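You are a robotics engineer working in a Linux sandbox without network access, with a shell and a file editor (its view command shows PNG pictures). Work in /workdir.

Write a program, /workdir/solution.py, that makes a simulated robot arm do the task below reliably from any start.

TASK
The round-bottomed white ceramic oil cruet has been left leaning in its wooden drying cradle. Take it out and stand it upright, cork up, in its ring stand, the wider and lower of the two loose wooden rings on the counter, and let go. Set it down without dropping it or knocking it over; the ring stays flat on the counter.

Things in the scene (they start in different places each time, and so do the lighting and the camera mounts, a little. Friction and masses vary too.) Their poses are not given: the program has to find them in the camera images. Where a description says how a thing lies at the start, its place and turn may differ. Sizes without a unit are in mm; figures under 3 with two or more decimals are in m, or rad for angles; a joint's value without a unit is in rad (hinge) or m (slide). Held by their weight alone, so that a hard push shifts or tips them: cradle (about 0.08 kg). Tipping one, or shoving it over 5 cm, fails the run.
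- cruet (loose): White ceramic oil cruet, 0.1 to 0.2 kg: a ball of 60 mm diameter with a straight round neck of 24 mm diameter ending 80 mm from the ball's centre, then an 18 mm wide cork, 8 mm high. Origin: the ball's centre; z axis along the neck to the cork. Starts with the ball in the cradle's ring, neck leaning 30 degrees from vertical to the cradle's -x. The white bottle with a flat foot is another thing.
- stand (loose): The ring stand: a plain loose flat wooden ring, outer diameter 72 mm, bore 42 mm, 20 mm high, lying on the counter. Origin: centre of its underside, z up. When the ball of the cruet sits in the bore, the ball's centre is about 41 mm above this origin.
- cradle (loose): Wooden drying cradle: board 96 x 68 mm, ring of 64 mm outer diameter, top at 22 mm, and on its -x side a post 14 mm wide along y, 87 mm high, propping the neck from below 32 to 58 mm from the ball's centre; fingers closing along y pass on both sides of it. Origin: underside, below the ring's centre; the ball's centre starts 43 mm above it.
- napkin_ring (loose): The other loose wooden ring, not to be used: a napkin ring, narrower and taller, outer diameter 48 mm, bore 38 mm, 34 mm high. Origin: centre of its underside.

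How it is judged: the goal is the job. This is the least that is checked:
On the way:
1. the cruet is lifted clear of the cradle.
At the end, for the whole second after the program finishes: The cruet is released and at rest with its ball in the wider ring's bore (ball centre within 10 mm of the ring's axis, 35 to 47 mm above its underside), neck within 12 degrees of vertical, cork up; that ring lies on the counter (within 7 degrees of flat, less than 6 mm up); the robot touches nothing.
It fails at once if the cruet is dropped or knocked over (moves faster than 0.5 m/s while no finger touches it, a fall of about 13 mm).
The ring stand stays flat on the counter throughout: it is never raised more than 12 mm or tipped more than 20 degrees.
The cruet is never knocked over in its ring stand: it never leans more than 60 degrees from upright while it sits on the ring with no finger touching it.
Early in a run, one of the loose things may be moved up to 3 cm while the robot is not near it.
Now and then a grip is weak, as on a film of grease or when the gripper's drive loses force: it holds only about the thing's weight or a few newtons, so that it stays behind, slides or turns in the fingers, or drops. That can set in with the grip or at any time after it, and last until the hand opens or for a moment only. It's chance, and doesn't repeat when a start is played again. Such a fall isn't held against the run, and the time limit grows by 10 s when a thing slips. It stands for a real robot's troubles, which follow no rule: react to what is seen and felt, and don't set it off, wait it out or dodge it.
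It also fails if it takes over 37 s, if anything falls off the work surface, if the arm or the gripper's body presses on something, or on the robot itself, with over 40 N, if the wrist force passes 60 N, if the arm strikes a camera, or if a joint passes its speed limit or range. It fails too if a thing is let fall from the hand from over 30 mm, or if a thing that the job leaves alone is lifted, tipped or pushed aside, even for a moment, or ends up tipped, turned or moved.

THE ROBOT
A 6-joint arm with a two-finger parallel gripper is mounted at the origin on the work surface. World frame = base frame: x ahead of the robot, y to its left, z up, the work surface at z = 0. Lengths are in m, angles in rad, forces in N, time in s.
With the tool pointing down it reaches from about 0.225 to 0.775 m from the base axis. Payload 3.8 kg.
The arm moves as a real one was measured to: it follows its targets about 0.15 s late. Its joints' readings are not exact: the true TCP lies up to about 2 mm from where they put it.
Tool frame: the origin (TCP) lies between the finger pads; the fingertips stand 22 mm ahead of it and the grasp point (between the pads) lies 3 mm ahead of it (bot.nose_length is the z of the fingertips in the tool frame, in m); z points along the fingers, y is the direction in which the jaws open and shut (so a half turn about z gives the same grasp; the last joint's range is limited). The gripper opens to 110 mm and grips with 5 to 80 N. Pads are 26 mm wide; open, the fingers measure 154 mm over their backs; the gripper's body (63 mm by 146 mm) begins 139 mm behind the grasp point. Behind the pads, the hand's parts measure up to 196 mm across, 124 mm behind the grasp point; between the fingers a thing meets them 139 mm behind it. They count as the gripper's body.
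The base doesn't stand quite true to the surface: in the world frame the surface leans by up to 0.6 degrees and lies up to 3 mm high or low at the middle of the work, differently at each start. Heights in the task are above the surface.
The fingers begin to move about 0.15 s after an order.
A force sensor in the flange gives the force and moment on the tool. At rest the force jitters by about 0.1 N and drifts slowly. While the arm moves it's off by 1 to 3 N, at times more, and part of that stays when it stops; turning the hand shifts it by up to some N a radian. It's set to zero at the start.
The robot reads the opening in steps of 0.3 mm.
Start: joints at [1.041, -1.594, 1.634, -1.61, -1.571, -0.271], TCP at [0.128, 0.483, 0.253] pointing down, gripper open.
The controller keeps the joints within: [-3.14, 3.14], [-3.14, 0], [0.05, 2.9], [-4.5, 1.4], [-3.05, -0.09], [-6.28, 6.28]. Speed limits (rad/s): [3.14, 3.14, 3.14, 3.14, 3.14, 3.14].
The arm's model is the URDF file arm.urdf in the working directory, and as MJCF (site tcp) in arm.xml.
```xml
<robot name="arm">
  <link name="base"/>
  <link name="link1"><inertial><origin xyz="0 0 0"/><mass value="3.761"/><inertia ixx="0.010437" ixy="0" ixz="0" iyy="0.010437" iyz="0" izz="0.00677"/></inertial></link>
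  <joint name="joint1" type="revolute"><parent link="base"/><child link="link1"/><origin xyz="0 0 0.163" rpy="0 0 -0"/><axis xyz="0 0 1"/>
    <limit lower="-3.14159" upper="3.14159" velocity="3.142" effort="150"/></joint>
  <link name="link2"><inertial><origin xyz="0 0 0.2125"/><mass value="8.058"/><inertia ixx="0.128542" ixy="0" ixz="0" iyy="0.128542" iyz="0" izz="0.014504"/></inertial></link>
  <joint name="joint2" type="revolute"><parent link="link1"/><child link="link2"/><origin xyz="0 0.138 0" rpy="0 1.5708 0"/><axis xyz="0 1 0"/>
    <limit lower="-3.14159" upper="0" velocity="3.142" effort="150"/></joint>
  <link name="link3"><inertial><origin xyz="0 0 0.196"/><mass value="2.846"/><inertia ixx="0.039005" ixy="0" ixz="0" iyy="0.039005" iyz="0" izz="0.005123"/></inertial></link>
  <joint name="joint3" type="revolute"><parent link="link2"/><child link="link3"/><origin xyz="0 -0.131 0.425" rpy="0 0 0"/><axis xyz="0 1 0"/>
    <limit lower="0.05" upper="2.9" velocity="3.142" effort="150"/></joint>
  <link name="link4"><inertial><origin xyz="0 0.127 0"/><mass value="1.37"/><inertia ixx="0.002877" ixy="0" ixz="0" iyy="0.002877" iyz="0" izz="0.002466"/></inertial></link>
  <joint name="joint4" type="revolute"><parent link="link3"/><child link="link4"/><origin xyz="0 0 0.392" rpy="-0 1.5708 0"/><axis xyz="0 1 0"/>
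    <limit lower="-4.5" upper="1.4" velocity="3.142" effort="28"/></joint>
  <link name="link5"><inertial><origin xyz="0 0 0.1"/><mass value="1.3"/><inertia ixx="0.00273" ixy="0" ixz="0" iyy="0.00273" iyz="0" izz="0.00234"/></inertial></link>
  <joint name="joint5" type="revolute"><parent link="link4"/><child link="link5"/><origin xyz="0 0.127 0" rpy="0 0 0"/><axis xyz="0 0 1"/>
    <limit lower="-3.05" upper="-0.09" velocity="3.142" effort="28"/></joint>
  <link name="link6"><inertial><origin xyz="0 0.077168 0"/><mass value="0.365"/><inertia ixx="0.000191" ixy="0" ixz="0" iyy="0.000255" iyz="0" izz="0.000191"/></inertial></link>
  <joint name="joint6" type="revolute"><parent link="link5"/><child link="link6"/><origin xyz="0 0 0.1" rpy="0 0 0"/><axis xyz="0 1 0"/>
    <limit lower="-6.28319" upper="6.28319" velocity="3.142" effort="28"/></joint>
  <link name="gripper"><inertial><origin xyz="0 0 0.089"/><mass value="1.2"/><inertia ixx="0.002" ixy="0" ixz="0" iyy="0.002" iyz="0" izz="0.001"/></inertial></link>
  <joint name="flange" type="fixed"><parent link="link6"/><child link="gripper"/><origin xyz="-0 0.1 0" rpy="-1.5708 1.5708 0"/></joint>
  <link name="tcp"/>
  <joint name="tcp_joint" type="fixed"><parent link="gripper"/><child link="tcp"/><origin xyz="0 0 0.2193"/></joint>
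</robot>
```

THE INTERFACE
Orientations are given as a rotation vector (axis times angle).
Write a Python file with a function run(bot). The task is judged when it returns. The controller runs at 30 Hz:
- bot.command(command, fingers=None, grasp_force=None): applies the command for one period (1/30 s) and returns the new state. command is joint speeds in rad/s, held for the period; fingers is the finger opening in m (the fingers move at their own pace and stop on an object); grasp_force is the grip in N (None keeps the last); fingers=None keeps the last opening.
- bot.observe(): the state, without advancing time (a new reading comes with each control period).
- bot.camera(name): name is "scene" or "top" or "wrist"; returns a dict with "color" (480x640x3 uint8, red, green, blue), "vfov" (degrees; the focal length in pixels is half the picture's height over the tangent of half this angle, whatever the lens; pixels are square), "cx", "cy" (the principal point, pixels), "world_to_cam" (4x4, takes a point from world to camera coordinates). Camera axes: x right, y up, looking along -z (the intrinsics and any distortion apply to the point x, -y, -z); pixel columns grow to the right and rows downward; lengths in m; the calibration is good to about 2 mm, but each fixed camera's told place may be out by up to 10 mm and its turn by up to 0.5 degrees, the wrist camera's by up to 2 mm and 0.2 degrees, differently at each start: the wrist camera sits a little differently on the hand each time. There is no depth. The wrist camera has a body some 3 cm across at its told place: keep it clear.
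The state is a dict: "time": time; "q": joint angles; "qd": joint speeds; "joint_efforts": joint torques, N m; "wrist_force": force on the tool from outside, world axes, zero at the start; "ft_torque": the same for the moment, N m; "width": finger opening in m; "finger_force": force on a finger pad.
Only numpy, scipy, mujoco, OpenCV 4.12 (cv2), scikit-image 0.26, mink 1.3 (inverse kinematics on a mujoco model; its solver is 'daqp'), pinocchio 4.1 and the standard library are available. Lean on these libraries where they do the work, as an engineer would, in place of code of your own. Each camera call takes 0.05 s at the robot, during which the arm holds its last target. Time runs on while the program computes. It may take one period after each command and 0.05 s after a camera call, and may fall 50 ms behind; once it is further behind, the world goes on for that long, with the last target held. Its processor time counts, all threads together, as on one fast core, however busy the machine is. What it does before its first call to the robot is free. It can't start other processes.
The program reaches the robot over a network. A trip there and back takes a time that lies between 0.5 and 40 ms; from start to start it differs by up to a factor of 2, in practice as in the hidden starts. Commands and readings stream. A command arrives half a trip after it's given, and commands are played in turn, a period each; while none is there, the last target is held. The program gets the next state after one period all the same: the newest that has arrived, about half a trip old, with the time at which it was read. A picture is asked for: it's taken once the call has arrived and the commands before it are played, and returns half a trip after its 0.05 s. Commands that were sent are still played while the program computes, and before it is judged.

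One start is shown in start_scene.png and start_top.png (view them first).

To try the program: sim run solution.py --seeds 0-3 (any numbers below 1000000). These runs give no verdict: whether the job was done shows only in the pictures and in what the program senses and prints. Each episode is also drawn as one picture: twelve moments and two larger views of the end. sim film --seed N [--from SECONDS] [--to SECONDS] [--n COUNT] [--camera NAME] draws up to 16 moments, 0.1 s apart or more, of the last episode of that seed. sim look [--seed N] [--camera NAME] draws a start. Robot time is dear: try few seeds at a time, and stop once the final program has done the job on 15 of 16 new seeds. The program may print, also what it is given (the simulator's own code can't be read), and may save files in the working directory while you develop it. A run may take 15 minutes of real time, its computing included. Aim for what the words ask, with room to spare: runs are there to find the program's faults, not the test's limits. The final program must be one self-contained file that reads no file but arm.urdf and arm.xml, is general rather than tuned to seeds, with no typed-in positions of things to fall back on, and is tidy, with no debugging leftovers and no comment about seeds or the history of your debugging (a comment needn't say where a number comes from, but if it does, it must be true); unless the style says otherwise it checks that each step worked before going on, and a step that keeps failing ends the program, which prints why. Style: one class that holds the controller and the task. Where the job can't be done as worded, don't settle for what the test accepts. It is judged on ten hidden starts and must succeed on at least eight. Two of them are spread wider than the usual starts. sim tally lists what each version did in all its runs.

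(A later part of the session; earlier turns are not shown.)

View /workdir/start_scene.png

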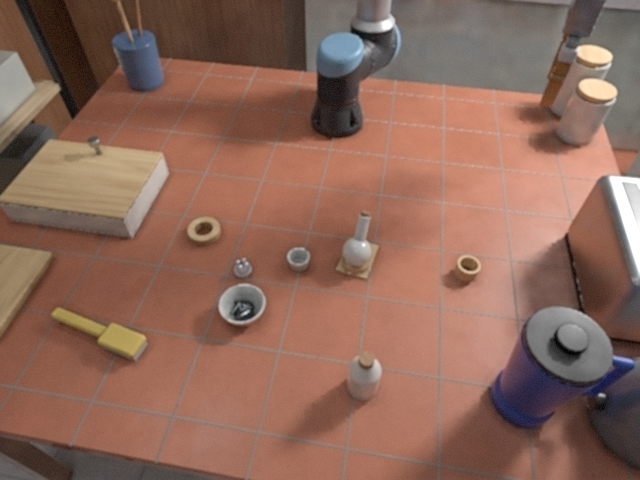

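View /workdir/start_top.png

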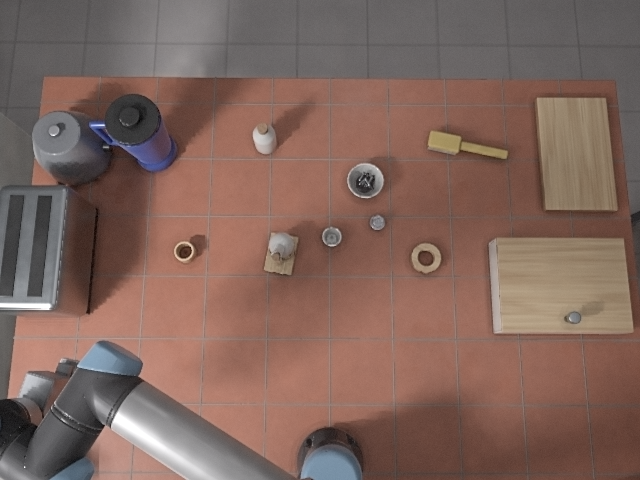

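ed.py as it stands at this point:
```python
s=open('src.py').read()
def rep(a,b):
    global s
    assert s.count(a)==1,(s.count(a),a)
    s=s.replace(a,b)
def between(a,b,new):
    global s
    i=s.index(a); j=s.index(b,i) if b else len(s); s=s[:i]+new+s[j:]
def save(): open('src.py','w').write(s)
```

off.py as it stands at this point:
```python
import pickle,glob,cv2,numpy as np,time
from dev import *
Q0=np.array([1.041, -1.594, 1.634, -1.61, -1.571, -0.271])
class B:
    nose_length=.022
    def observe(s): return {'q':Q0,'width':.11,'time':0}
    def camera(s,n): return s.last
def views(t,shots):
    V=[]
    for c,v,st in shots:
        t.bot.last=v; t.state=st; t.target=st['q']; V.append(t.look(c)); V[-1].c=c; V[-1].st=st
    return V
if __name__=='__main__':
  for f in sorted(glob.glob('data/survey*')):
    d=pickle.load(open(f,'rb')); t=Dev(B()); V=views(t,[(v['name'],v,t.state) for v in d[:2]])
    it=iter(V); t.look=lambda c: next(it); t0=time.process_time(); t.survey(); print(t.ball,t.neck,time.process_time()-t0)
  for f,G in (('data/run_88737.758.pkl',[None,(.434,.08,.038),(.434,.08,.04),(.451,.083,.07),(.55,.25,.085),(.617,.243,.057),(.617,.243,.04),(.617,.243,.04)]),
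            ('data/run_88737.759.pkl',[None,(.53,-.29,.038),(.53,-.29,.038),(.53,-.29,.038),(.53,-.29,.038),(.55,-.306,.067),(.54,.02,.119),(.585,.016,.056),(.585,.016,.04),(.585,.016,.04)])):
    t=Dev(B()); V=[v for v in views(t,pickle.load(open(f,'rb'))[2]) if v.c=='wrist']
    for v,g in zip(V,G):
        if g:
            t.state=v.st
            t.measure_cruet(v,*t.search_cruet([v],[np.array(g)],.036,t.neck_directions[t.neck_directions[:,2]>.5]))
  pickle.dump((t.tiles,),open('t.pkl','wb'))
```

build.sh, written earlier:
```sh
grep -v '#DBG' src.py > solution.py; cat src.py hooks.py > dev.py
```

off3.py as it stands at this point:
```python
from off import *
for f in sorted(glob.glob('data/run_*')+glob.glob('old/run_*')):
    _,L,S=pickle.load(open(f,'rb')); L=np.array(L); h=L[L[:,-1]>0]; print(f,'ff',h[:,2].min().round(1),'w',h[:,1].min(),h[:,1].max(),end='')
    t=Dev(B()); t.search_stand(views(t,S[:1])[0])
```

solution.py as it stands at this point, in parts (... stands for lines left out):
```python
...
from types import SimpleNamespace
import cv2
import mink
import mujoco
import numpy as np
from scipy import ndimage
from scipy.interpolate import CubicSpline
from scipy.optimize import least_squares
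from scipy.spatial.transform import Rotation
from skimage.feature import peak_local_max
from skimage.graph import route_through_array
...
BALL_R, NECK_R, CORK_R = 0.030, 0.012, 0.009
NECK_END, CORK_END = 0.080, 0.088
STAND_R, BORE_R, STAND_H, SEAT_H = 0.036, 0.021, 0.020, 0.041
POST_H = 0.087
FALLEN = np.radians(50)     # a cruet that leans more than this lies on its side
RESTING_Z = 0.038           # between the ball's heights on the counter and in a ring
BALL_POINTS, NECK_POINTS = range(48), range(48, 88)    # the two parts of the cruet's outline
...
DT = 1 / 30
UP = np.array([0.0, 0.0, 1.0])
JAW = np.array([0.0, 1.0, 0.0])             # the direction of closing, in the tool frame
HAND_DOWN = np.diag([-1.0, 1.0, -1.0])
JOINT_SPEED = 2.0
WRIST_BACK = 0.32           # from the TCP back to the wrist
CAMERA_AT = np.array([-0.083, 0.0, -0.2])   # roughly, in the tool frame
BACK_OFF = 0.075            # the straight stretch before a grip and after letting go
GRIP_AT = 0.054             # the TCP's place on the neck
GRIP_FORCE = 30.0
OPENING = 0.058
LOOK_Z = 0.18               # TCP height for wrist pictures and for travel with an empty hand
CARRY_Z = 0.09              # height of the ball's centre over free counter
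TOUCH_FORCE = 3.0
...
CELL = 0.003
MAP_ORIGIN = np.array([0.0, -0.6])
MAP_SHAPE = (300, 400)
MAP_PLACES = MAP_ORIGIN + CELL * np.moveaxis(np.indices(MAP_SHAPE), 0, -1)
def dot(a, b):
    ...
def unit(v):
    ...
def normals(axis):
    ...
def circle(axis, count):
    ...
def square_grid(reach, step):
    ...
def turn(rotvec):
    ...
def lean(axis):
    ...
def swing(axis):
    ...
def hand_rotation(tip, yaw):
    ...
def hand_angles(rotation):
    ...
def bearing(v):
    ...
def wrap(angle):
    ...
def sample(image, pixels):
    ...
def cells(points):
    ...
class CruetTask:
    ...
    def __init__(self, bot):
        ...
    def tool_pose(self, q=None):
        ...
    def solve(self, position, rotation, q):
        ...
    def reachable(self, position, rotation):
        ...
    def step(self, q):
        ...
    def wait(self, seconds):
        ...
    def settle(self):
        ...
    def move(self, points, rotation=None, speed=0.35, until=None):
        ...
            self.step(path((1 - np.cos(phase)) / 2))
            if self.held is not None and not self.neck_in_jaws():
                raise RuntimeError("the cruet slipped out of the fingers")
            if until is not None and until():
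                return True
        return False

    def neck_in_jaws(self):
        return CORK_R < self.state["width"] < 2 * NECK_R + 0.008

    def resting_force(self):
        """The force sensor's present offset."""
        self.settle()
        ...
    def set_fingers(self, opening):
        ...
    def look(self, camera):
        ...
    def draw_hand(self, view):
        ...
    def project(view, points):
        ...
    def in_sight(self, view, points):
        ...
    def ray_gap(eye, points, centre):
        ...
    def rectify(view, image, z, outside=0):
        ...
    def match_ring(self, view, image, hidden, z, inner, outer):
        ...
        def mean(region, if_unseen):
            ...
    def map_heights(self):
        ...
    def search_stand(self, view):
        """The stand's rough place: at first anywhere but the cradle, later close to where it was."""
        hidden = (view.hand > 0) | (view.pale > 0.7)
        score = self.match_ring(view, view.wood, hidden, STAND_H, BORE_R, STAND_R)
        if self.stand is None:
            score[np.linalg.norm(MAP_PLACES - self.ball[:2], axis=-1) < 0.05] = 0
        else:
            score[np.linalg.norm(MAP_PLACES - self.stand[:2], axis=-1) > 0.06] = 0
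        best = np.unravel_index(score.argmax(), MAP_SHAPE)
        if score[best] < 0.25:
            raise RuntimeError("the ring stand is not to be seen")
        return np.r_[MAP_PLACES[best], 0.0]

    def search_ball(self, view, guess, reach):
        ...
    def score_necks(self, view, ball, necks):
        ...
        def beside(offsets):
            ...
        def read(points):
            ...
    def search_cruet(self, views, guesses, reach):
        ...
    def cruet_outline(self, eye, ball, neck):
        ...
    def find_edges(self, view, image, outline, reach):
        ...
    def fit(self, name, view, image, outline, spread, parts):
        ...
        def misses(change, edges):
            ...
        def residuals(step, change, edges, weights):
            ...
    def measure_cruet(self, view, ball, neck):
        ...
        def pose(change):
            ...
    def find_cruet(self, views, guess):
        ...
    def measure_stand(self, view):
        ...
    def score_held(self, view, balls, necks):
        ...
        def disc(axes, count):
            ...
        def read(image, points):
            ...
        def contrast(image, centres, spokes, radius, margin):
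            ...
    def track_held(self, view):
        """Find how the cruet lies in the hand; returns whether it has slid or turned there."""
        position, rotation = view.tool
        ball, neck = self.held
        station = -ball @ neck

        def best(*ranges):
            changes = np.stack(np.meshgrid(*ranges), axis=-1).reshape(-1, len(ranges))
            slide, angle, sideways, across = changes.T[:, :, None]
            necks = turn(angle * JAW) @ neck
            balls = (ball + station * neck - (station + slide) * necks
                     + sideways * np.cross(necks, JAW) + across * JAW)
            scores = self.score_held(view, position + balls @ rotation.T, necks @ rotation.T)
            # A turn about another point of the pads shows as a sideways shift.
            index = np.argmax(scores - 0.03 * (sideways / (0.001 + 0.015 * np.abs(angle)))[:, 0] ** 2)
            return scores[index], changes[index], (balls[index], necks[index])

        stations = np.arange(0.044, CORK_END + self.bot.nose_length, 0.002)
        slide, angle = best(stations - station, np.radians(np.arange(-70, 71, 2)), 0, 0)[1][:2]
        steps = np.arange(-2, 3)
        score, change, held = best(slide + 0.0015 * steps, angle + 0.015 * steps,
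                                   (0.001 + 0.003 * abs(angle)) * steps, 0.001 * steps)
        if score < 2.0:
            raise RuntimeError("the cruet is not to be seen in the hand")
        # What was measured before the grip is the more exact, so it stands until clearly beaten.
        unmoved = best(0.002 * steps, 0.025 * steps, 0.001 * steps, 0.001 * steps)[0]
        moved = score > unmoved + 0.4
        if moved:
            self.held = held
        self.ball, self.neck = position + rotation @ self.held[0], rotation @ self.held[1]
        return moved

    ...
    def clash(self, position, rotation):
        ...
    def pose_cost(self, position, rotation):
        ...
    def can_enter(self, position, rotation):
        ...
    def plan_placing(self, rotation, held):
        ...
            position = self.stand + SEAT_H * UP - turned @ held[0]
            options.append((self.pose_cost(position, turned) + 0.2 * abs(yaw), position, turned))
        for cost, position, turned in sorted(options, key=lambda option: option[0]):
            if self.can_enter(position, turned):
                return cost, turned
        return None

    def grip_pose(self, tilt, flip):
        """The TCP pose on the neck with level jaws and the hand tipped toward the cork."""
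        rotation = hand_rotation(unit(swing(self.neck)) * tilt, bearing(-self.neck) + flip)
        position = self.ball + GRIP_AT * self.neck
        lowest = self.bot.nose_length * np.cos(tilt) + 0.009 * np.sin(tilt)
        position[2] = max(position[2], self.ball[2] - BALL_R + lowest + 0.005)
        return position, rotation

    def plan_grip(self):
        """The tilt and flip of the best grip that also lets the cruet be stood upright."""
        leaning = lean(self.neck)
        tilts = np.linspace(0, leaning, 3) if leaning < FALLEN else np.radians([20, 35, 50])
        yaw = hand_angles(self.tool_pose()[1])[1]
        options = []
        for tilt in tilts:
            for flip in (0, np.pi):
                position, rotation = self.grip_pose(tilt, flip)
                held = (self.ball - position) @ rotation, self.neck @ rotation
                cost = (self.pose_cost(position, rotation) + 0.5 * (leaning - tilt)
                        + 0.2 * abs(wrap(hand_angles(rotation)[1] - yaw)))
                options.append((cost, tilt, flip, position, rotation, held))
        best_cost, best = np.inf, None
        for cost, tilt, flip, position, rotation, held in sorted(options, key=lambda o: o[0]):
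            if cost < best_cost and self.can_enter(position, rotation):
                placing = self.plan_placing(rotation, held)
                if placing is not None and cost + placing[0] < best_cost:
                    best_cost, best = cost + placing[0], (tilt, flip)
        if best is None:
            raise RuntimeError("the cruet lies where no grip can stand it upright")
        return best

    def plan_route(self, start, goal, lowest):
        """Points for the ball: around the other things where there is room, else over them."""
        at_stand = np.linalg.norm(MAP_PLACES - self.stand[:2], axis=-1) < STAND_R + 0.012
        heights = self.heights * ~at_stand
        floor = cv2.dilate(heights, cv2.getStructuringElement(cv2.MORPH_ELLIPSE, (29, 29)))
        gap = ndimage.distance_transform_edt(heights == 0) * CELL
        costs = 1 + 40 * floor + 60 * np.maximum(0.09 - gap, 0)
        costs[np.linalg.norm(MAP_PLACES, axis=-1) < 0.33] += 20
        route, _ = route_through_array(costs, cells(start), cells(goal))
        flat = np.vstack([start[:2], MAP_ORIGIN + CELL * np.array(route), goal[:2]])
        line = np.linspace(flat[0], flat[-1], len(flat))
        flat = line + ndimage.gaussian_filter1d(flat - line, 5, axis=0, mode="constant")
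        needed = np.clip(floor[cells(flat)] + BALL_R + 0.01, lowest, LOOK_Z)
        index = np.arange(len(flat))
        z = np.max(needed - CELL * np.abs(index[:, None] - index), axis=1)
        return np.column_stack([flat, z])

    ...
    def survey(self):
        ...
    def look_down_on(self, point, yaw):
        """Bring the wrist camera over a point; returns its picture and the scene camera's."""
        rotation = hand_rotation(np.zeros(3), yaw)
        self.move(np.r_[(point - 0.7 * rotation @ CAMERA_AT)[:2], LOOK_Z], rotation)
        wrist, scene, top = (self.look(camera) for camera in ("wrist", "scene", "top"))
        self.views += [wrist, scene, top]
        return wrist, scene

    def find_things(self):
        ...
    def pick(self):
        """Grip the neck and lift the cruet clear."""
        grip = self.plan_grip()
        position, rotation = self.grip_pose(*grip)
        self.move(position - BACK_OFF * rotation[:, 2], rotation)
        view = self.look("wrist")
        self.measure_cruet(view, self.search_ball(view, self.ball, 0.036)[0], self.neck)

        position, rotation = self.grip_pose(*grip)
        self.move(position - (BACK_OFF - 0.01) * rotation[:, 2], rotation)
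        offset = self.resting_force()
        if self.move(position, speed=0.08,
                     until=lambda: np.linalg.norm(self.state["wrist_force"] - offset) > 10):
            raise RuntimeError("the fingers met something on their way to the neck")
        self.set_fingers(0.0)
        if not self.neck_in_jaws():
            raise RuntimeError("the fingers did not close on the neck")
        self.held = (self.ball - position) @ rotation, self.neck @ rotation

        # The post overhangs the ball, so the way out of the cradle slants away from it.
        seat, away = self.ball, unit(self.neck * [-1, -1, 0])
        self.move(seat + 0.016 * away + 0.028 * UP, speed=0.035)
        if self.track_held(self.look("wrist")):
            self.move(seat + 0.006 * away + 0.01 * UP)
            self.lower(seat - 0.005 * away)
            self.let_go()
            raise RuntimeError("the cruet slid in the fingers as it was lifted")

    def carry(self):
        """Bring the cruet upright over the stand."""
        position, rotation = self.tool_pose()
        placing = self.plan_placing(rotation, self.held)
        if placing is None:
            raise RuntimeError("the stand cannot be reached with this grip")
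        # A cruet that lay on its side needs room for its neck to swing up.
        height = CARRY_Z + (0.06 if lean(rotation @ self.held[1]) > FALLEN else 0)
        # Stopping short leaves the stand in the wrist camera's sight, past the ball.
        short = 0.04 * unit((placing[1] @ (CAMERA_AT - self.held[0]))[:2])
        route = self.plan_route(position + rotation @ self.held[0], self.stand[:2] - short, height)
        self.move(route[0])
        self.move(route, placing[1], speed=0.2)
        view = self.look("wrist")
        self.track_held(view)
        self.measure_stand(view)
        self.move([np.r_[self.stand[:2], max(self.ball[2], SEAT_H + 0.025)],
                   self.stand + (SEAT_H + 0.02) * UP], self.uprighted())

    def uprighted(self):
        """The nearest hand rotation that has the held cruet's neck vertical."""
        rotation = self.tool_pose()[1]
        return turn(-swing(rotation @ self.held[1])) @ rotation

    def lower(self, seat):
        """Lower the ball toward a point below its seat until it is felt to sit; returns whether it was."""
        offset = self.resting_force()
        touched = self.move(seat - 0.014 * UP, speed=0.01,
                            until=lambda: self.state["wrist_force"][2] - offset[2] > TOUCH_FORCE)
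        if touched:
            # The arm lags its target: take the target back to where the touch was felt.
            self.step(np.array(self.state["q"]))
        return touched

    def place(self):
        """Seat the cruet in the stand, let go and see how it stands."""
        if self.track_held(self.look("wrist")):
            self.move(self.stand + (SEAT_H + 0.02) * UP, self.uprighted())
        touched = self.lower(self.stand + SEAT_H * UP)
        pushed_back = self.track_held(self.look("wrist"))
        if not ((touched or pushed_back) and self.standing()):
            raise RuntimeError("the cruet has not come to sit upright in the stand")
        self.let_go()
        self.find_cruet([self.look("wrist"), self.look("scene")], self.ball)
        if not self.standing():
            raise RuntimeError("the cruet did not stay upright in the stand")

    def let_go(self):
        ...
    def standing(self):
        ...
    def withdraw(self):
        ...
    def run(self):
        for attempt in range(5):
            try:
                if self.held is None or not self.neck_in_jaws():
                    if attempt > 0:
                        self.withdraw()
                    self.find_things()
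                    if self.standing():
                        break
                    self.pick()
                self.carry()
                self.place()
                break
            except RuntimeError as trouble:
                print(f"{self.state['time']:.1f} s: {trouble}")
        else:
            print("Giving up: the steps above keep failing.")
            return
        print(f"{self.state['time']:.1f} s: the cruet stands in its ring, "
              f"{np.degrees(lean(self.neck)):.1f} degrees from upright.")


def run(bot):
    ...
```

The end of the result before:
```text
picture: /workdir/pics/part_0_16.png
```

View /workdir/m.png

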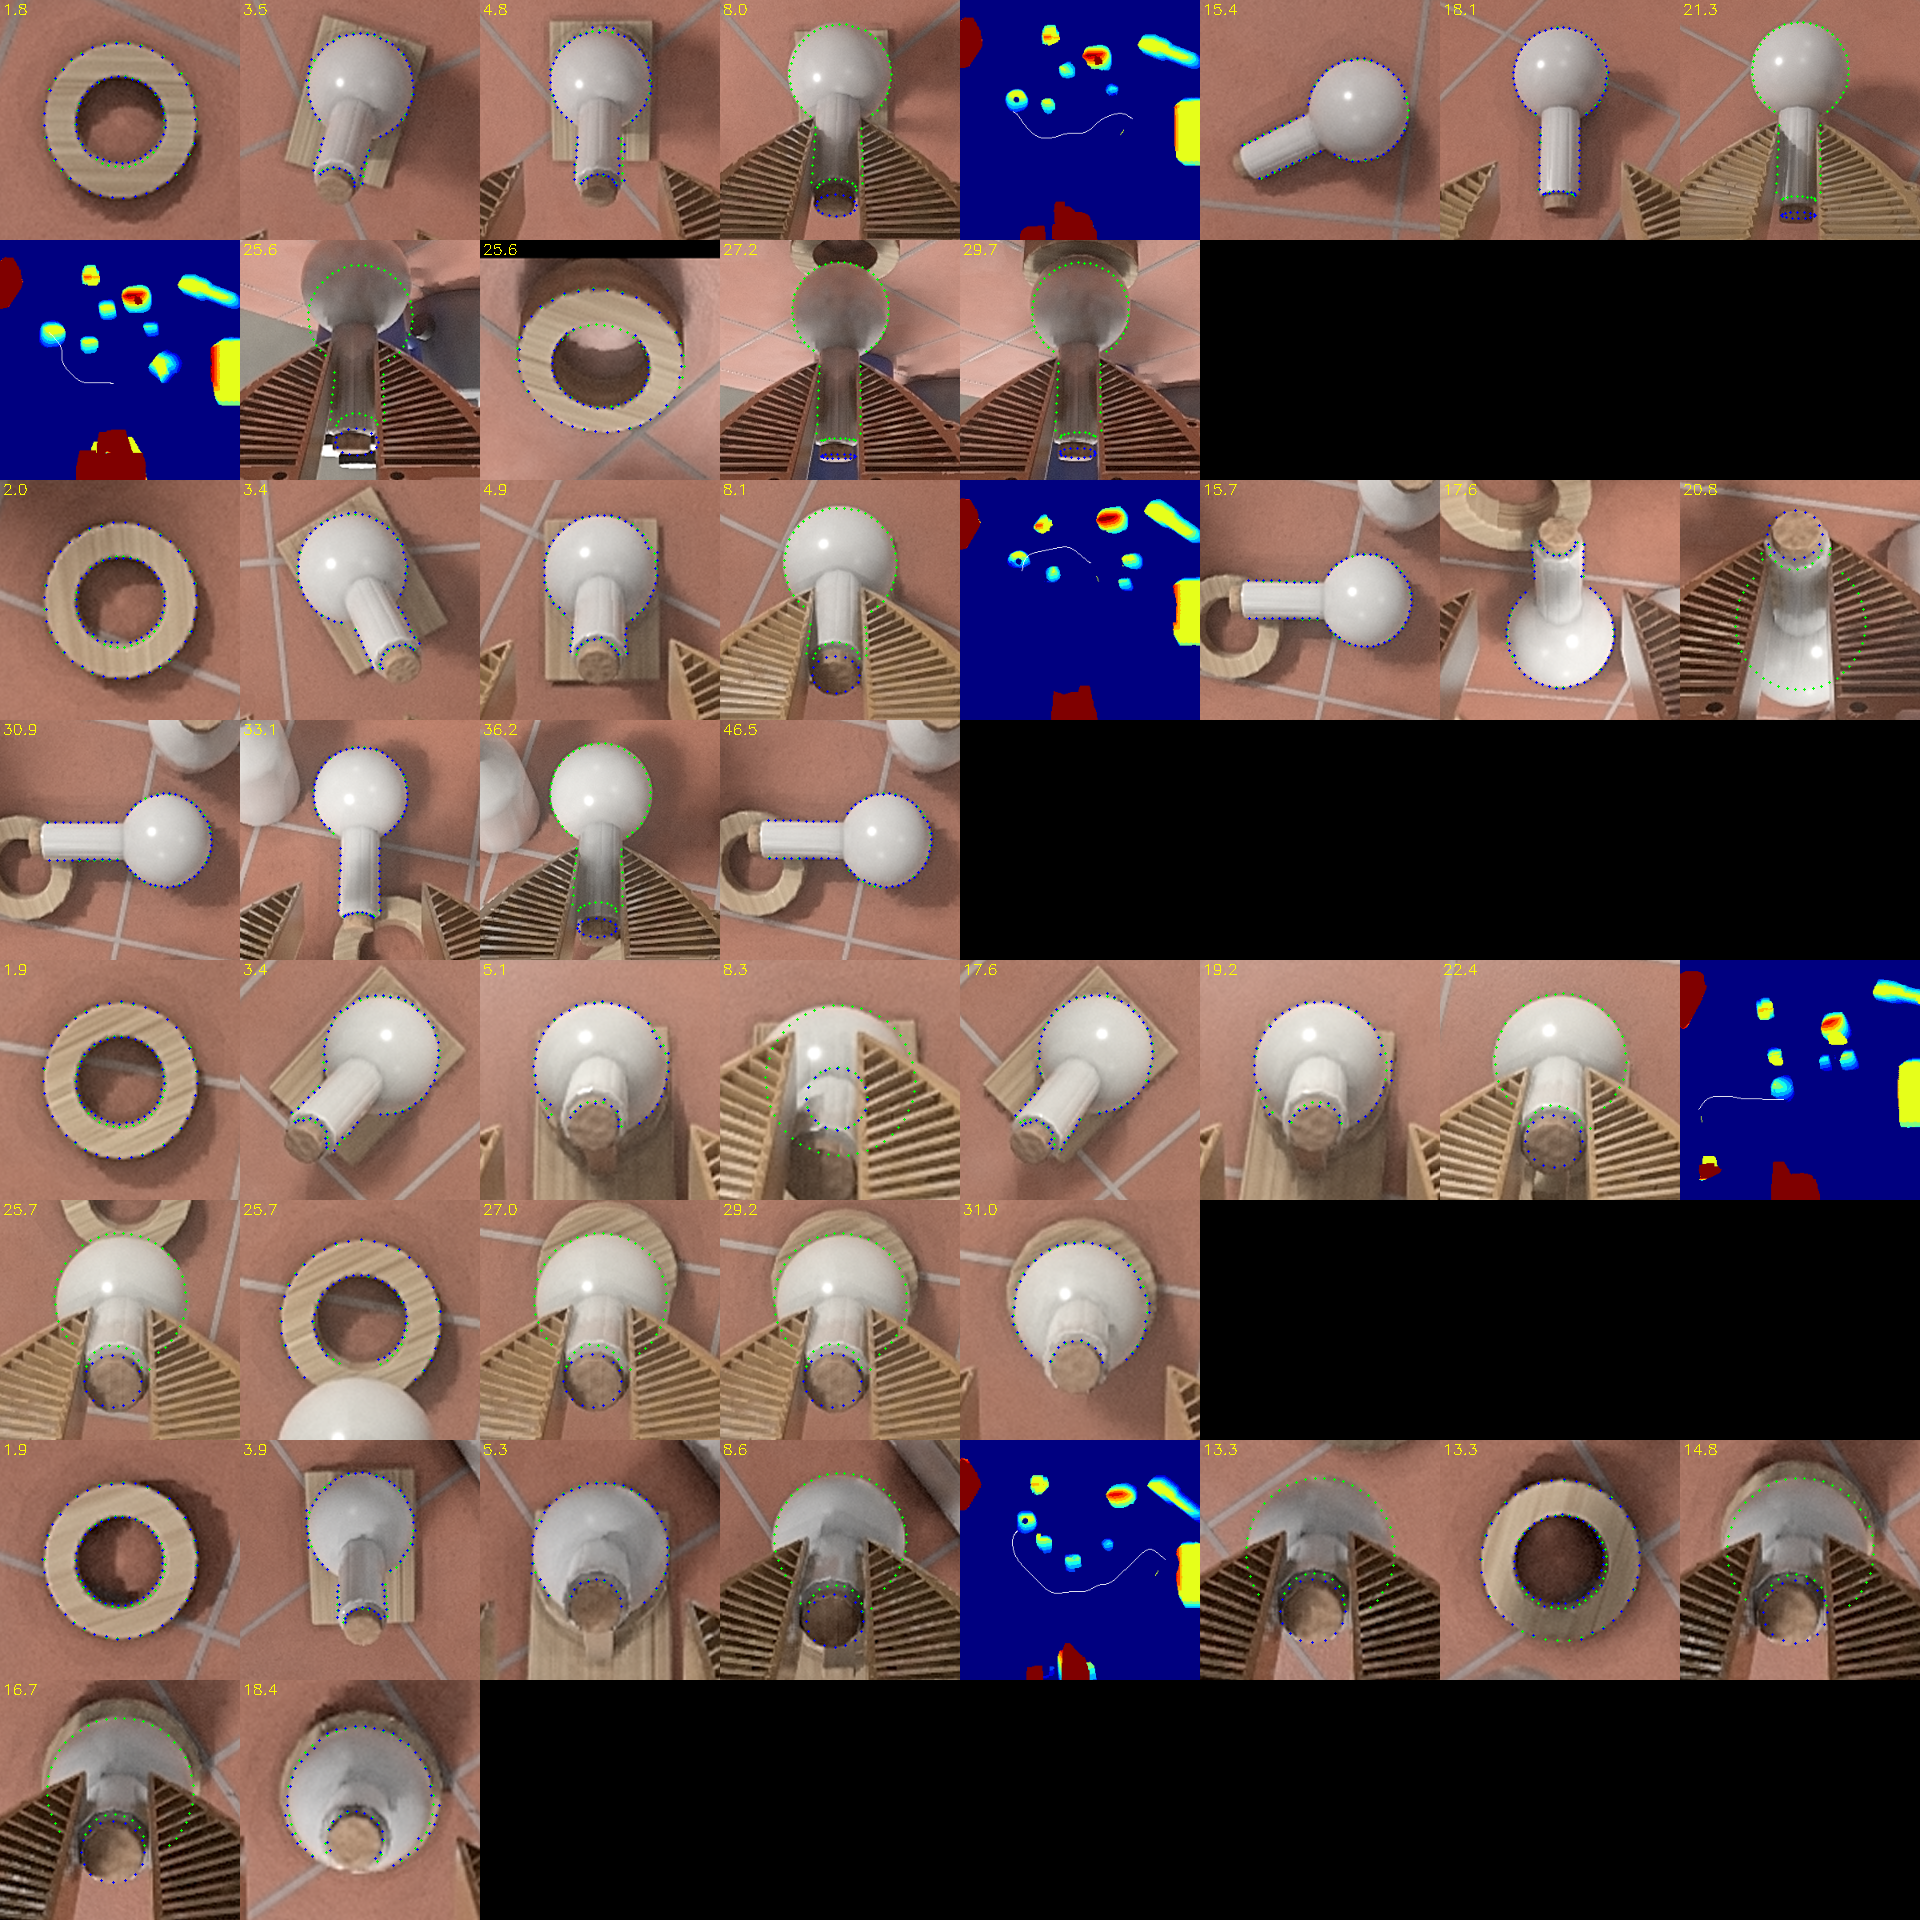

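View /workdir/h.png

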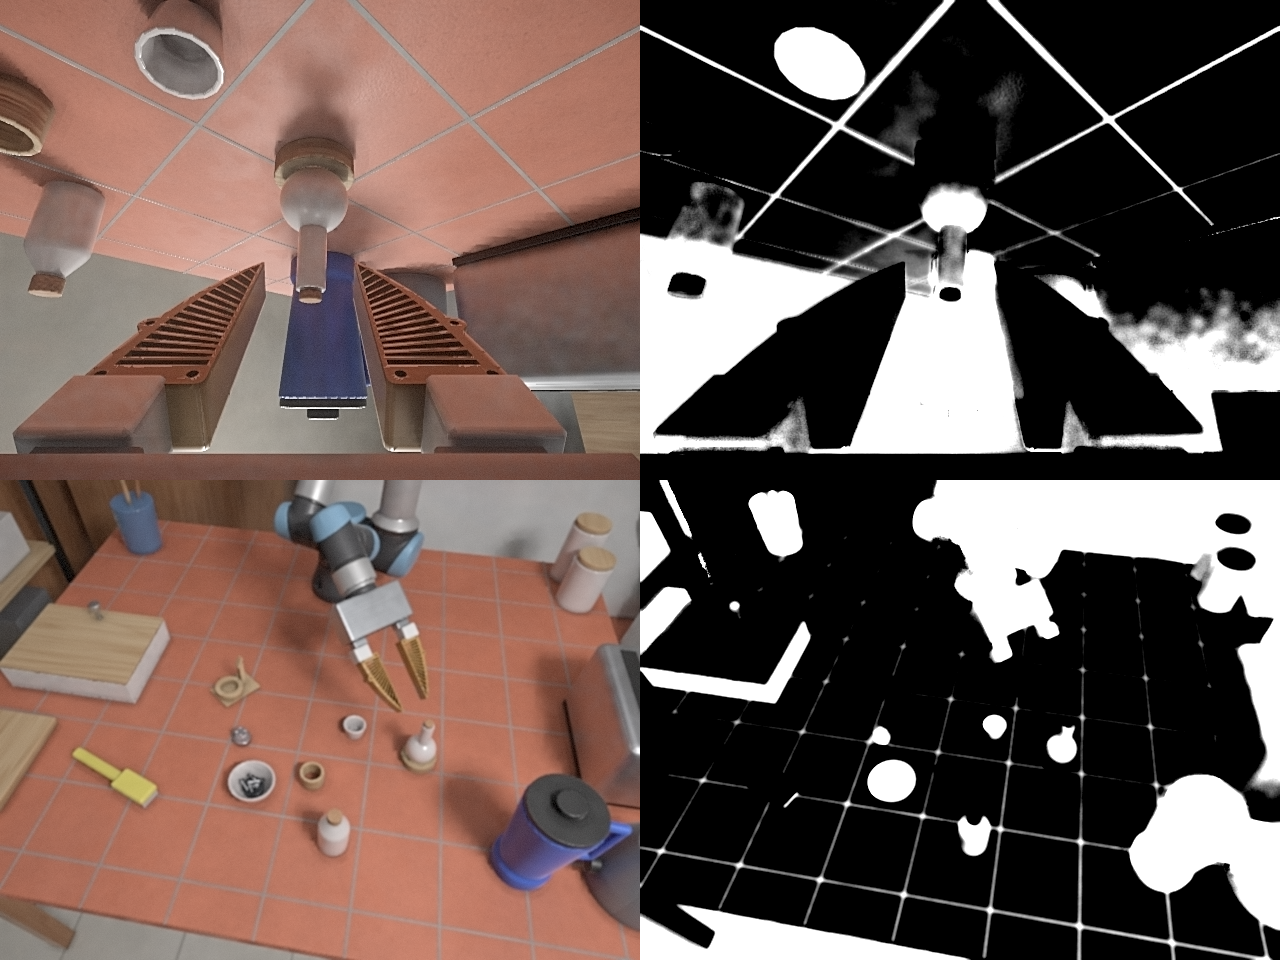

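```bash
cd /workdir; python - <<'E'
from ed import *
rep("def grip_pose(self, tilt, flip):","def grip_pose(self, tilt):")
rep("bearing(-self.neck) + flip)","bearing(-self.neck))")
between("    def plan_grip","    def plan_route",'''    def plan_grip(self):
        """The hand's tilt for the best grip that also lets the cruet be stood upright."""
        leaning = lean(self.neck)
        tilts = np.linspace(leaning, 0, 3) if leaning < FALLEN else np.radians([50, 40, 30, 20])
        best_cost, best = np.inf, None
        for tilt in tilts:
            position, rotation = self.grip_pose(tilt)
            cost = self.pose_cost(position, rotation) + 2 * (leaning - tilt)
            print('   option', np.degrees(tilt).round(), cost, self.can_enter(position, rotation)) #DBG
            if cost < best_cost and self.can_enter(position, rotation):
                placing = self.plan_placing(rotation, self.in_hand(position, rotation))
                if placing is not None and cost + placing[0] < best_cost:
                    best_cost, best = cost + placing[0], tilt
        if best is None:
            raise RuntimeError("the cruet lies where no grip can stand it upright")
        print('   grip', best_cost, np.degrees(best)) #DBG
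        return best

    def in_hand(self, position, rotation):
        """The ball's centre and the neck's direction in the tool frame at this TCP pose."""
        return (self.ball - position) @ rotation, self.neck @ rotation

''')
import ed
ed.s=ed.s.replace("grip = self.plan_grip()","tilt = self.plan_grip()").replace("grip_pose(*grip)","grip_pose(tilt)")
between("        self.held = (self.ball - position) @ rotation, self.neck @ rotation\n\n        # The post","    def carry",'''        self.held = self.in_hand(position, rotation)

    def lift(self):
        """Raise the cruet a little; if the grip lets it slide, put it back and let go."""
        seat, gripped, width = self.ball, self.held, self.state["width"]
        # The post overhangs the ball, so the way out of the cradle slants away from it.
        self.move(seat + 0.016 * unit(self.neck * [-1, -1, 0]) + 0.028 * UP, speed=0.035)
        self.track_held(self.look("wrist"))
        if np.linalg.norm(self.held[0]) > GRIP_AT + 0.013 or self.state["width"] < width - 0.002:
            self.held = gripped
            self.lower(seat)
            self.let_go()
            raise RuntimeError("the cruet slid in the fingers as it was lifted")

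''')
rep('"""Grip the neck and lift the cruet clear."""','"""Come up to the cruet, measure it once more and grip its neck."""')
rep("                    self.pick()\n","                    self.pick()\n                    self.lift()\n")
rep('''def lower(self, seat):
        """Lower the ball toward a point below its seat until it is felt to sit; returns whether it was."""''','''def lower(self, goal):
        """Lower the ball toward a point until it is felt to touch; returns whether it was."""''')
rep("self.move(seat - 0.014 * UP, speed=0.01,","self.move(goal, speed=0.01,")
rep("self.held[0] - seat) #DBG","self.held[0] - goal) #DBG")
rep("self.lower(self.stand + SEAT_H * UP)","self.lower(self.stand + (SEAT_H - 0.014) * UP)\n        # In a weak grip the neck slides back between the pads before any touch is felt.")
rep("moved = score > unmoved + 0.4","moved = score > unmoved + (0.4 if score > 4.0 else 0.8)")
rep('''        self.find_cruet([self.look("wrist"), self.look("scene")], self.ball)
''','''        tip, yaw = hand_angles(self.tool_pose()[1])
        if np.linalg.norm(tip) > np.radians(20):
            self.find_cruet(self.look_down_on(self.ball, yaw), self.ball)
        else:
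            self.find_cruet([self.look("wrist"), self.look("scene")], self.ball)
''')
rep('''        self.move(np.r_[(point - 0.7 * rotation @ CAMERA_AT)[:2], LOOK_Z], rotation)
''','''        self.rise()
        self.move(np.r_[(point - 0.7 * rotation @ CAMERA_AT)[:2], LOOK_Z], rotation)
''')
rep('''    def neck_in_jaws''','''    def rise(self):
        """Bring the empty hand up to travelling height."""
        position = self.tool_pose()[0]
        if position[2] < LOOK_Z - 0.005:
            self.move(np.r_[position[:2], LOOK_Z])

    def neck_in_jaws''')
rep('''            self.let_go()
        position, rotation = self.tool_pose()
        self.move(np.r_[position[:2], LOOK_Z], hand_rotation(''','''            self.let_go()
        self.rise()
        position, rotation = self.tool_pose()
        self.move(position, hand_rotation(''')
rep("axis=-1) > 0.06] = 0","axis=-1) > 0.09] = 0")
rep("short = 0.04 *","short = 0.05 *")
save()
E
sh build.sh; cat > off5.py <<'E'
from off import *
import io,contextlib,re
for f in sorted(glob.glob('data/run_*')+glob.glob('old/run_*')):
    _,L,S=pickle.load(open(f,'rb')); t=Dev(B()); V=views(t,S[:8]); r=[]
    for lo,w in ((.25,.3),(.18,.25),(.12,.25)):
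        for v in V: v.white=np.clip((v.ceramic-lo)/w,0,1)
        it=iter(V); t.look=lambda c: next(it); t.move=lambda *a,**k:None; t.post=None; o=io.StringIO()
        with contextlib.redirect_stdout(o): t.find_things(); t.plan_grip()
        o=o.getvalue(); r.append(re.findall(r'scores \[(\S+ +\S+)',o)[0]+' %.1f'%np.degrees(lean(t.neck)))
    print(f[-13:],r,[(a,b[:4],c[0]) for a,b,c in re.findall(r'option (\S+) (\S+) (\S+)',o)])
E
python off5.py
```

```text
16877.501.pkl ['1.2663 0.6359 30.6', '1.2454 0.6937 30.6', '1.1634 0.7548 30.6'] [('31.0', '0.08', 'T'), ('15.0', '0.53', 'T'), ('0.0', '1.06', 'T')]
16877.523.pkl ['1.2949 0.6917 31.0', '1.2388 0.7715 31.1', '1.1233 0.7853 31.1'] [('31.0', '0.08', 'T'), ('16.0', '0.54', 'T'), ('0.0', '1.08', 'T')]
16929.087.pkl ['1.2684 0.5742 31.2', '1.2713 0.5894 31.2', '1.2302 0.6588 31.3'] [('31.0', '0.08', 'T'), ('16.0', '0.55', 'T'), ('0.0', '1.09', 'T')]
16964.995.pkl ['1.1826 0.6802 31.3', '1.2493 0.7858 31.3', '1.1411 0.7692 31.3'] [('31.0', '0.08', 'T'), ('16.0', '0.55', 'T'), ('0.0', '1.09', 'T')]
16173.708.pkl ['1.1438 0.6587 31.0', '1.0895 0.7521 31.0', '0.9901 0.7567 31.0'] [('31.0', '0.08', 'T'), ('16.0', '0.54', 'T'), ('0.0', '1.08', 'T')]
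16173.759.pkl ['1.2013 0.6321 31.7', '1.2308 0.7089 31.7', '1.16  0.772 31.7'] [('32.0', '0.09', 'T'), ('16.0', '0.55', 'T'), ('0.0', '1.10', 'T')]
16173.814.pkl ['1.3168 0.7036 31.2', '1.2847 0.7372 31.4', '1.1815 0.6936 31.4'] [('31.0', '0.08', 'T'), ('16.0', '0.55', 'T'), ('0.0', '1.09', 'T')]
16173.836.pkl ['1.191  0.7634 30.9', '1.1889 0.7735 30.9', '1.0755 0.7685 30.9'] [('31.0', '0.08', 'T'), ('15.0', '0.54', 'T'), ('0.0', '1.07', 'T')]
16476.251.pkl ['1.155  0.6827 30.9', '1.1095 0.764 31.0', '0.9329 0.7343 31.0'] [('31.0', '0.08', 'T'), ('15.0', '0.54', 'T'), ('0.0', '1.08', 'T')]
16476.252.pkl ['1.0261 0.6478 31.4', '1.1586 0.7437 31.4', '1.1555 0.7685 31.4'] [('31.0', '0.08', 'T'), ('16.0', '0.55', 'T'), ('0.0', '1.09', 'T')]
16476.324.pkl ['1.1957 0.6427 30.6', '1.1325 0.761 30.7', '1.0128 0.6989 30.6'] [('31.0', '0.08', 'T'), ('15.0', '0.53', 'T'), ('0.0', '1.06', 'T')]
16476.406.pkl ['1.2915 0.6367 30.7', '1.2974 0.6292 30.9', '1.2572 0.6992 30.9'] [('31.0', '0.08', 'T'), ('15.0', '0.54', 'T'), ('0.0', '1.07', 'T')]
16499.829.pkl ['1.1165 0.7074 30.7', '1.0743 0.7119 30.7', '0.9549 0.7049 30.7'] [('31.0', '0.08', 'T'), ('15.0', '0.54', 'T'), ('0.0', '1.07', 'T')]
16501.762.pkl ['1.2729 0.6643 31.5', '1.2648 0.7262 31.6', '1.1933 0.7291 31.6'] [('32.0', '0.09', 'T'), ('16.0', '0.55', 'T'), ('0.0', '1.10', 'T')]
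16501.796.pkl ['1.2652 0.7041 30.4', '1.2623 0.7974 30.4', '1.2082 0.7513 30.4'] [('30.0', '0.07', 'T'), ('15.0', '0.53', 'T'), ('0.0', '1.06', 'T')]
16506.900.pkl ['1.1417 0.6461 31.0', '1.036  0.7324 30.9', '0.9322 0.7589 31.0'] [('31.0', '0.08', 'T'), ('15.0', '0.54', 'T'), ('0.0', '1.08', 'T')]
88737.758.pkl ['1.3368 0.6324 29.9', '1.3355 0.6201 29.8', '1.2671 0.6972 29.8'] [('30.0', '0.07', 'T'), ('15.0', '0.52', 'T'), ('0.0', '1.04', 'T')]
88737.759.pkl ['1.191  0.7634 31.0', '1.1889 0.7735 31.0', '1.0755 0.7685 31.0'] [('31.0', '0.08', 'T'), ('15.0', '0.54', 'T'), ('0.0', '1.08', 'T')]
```

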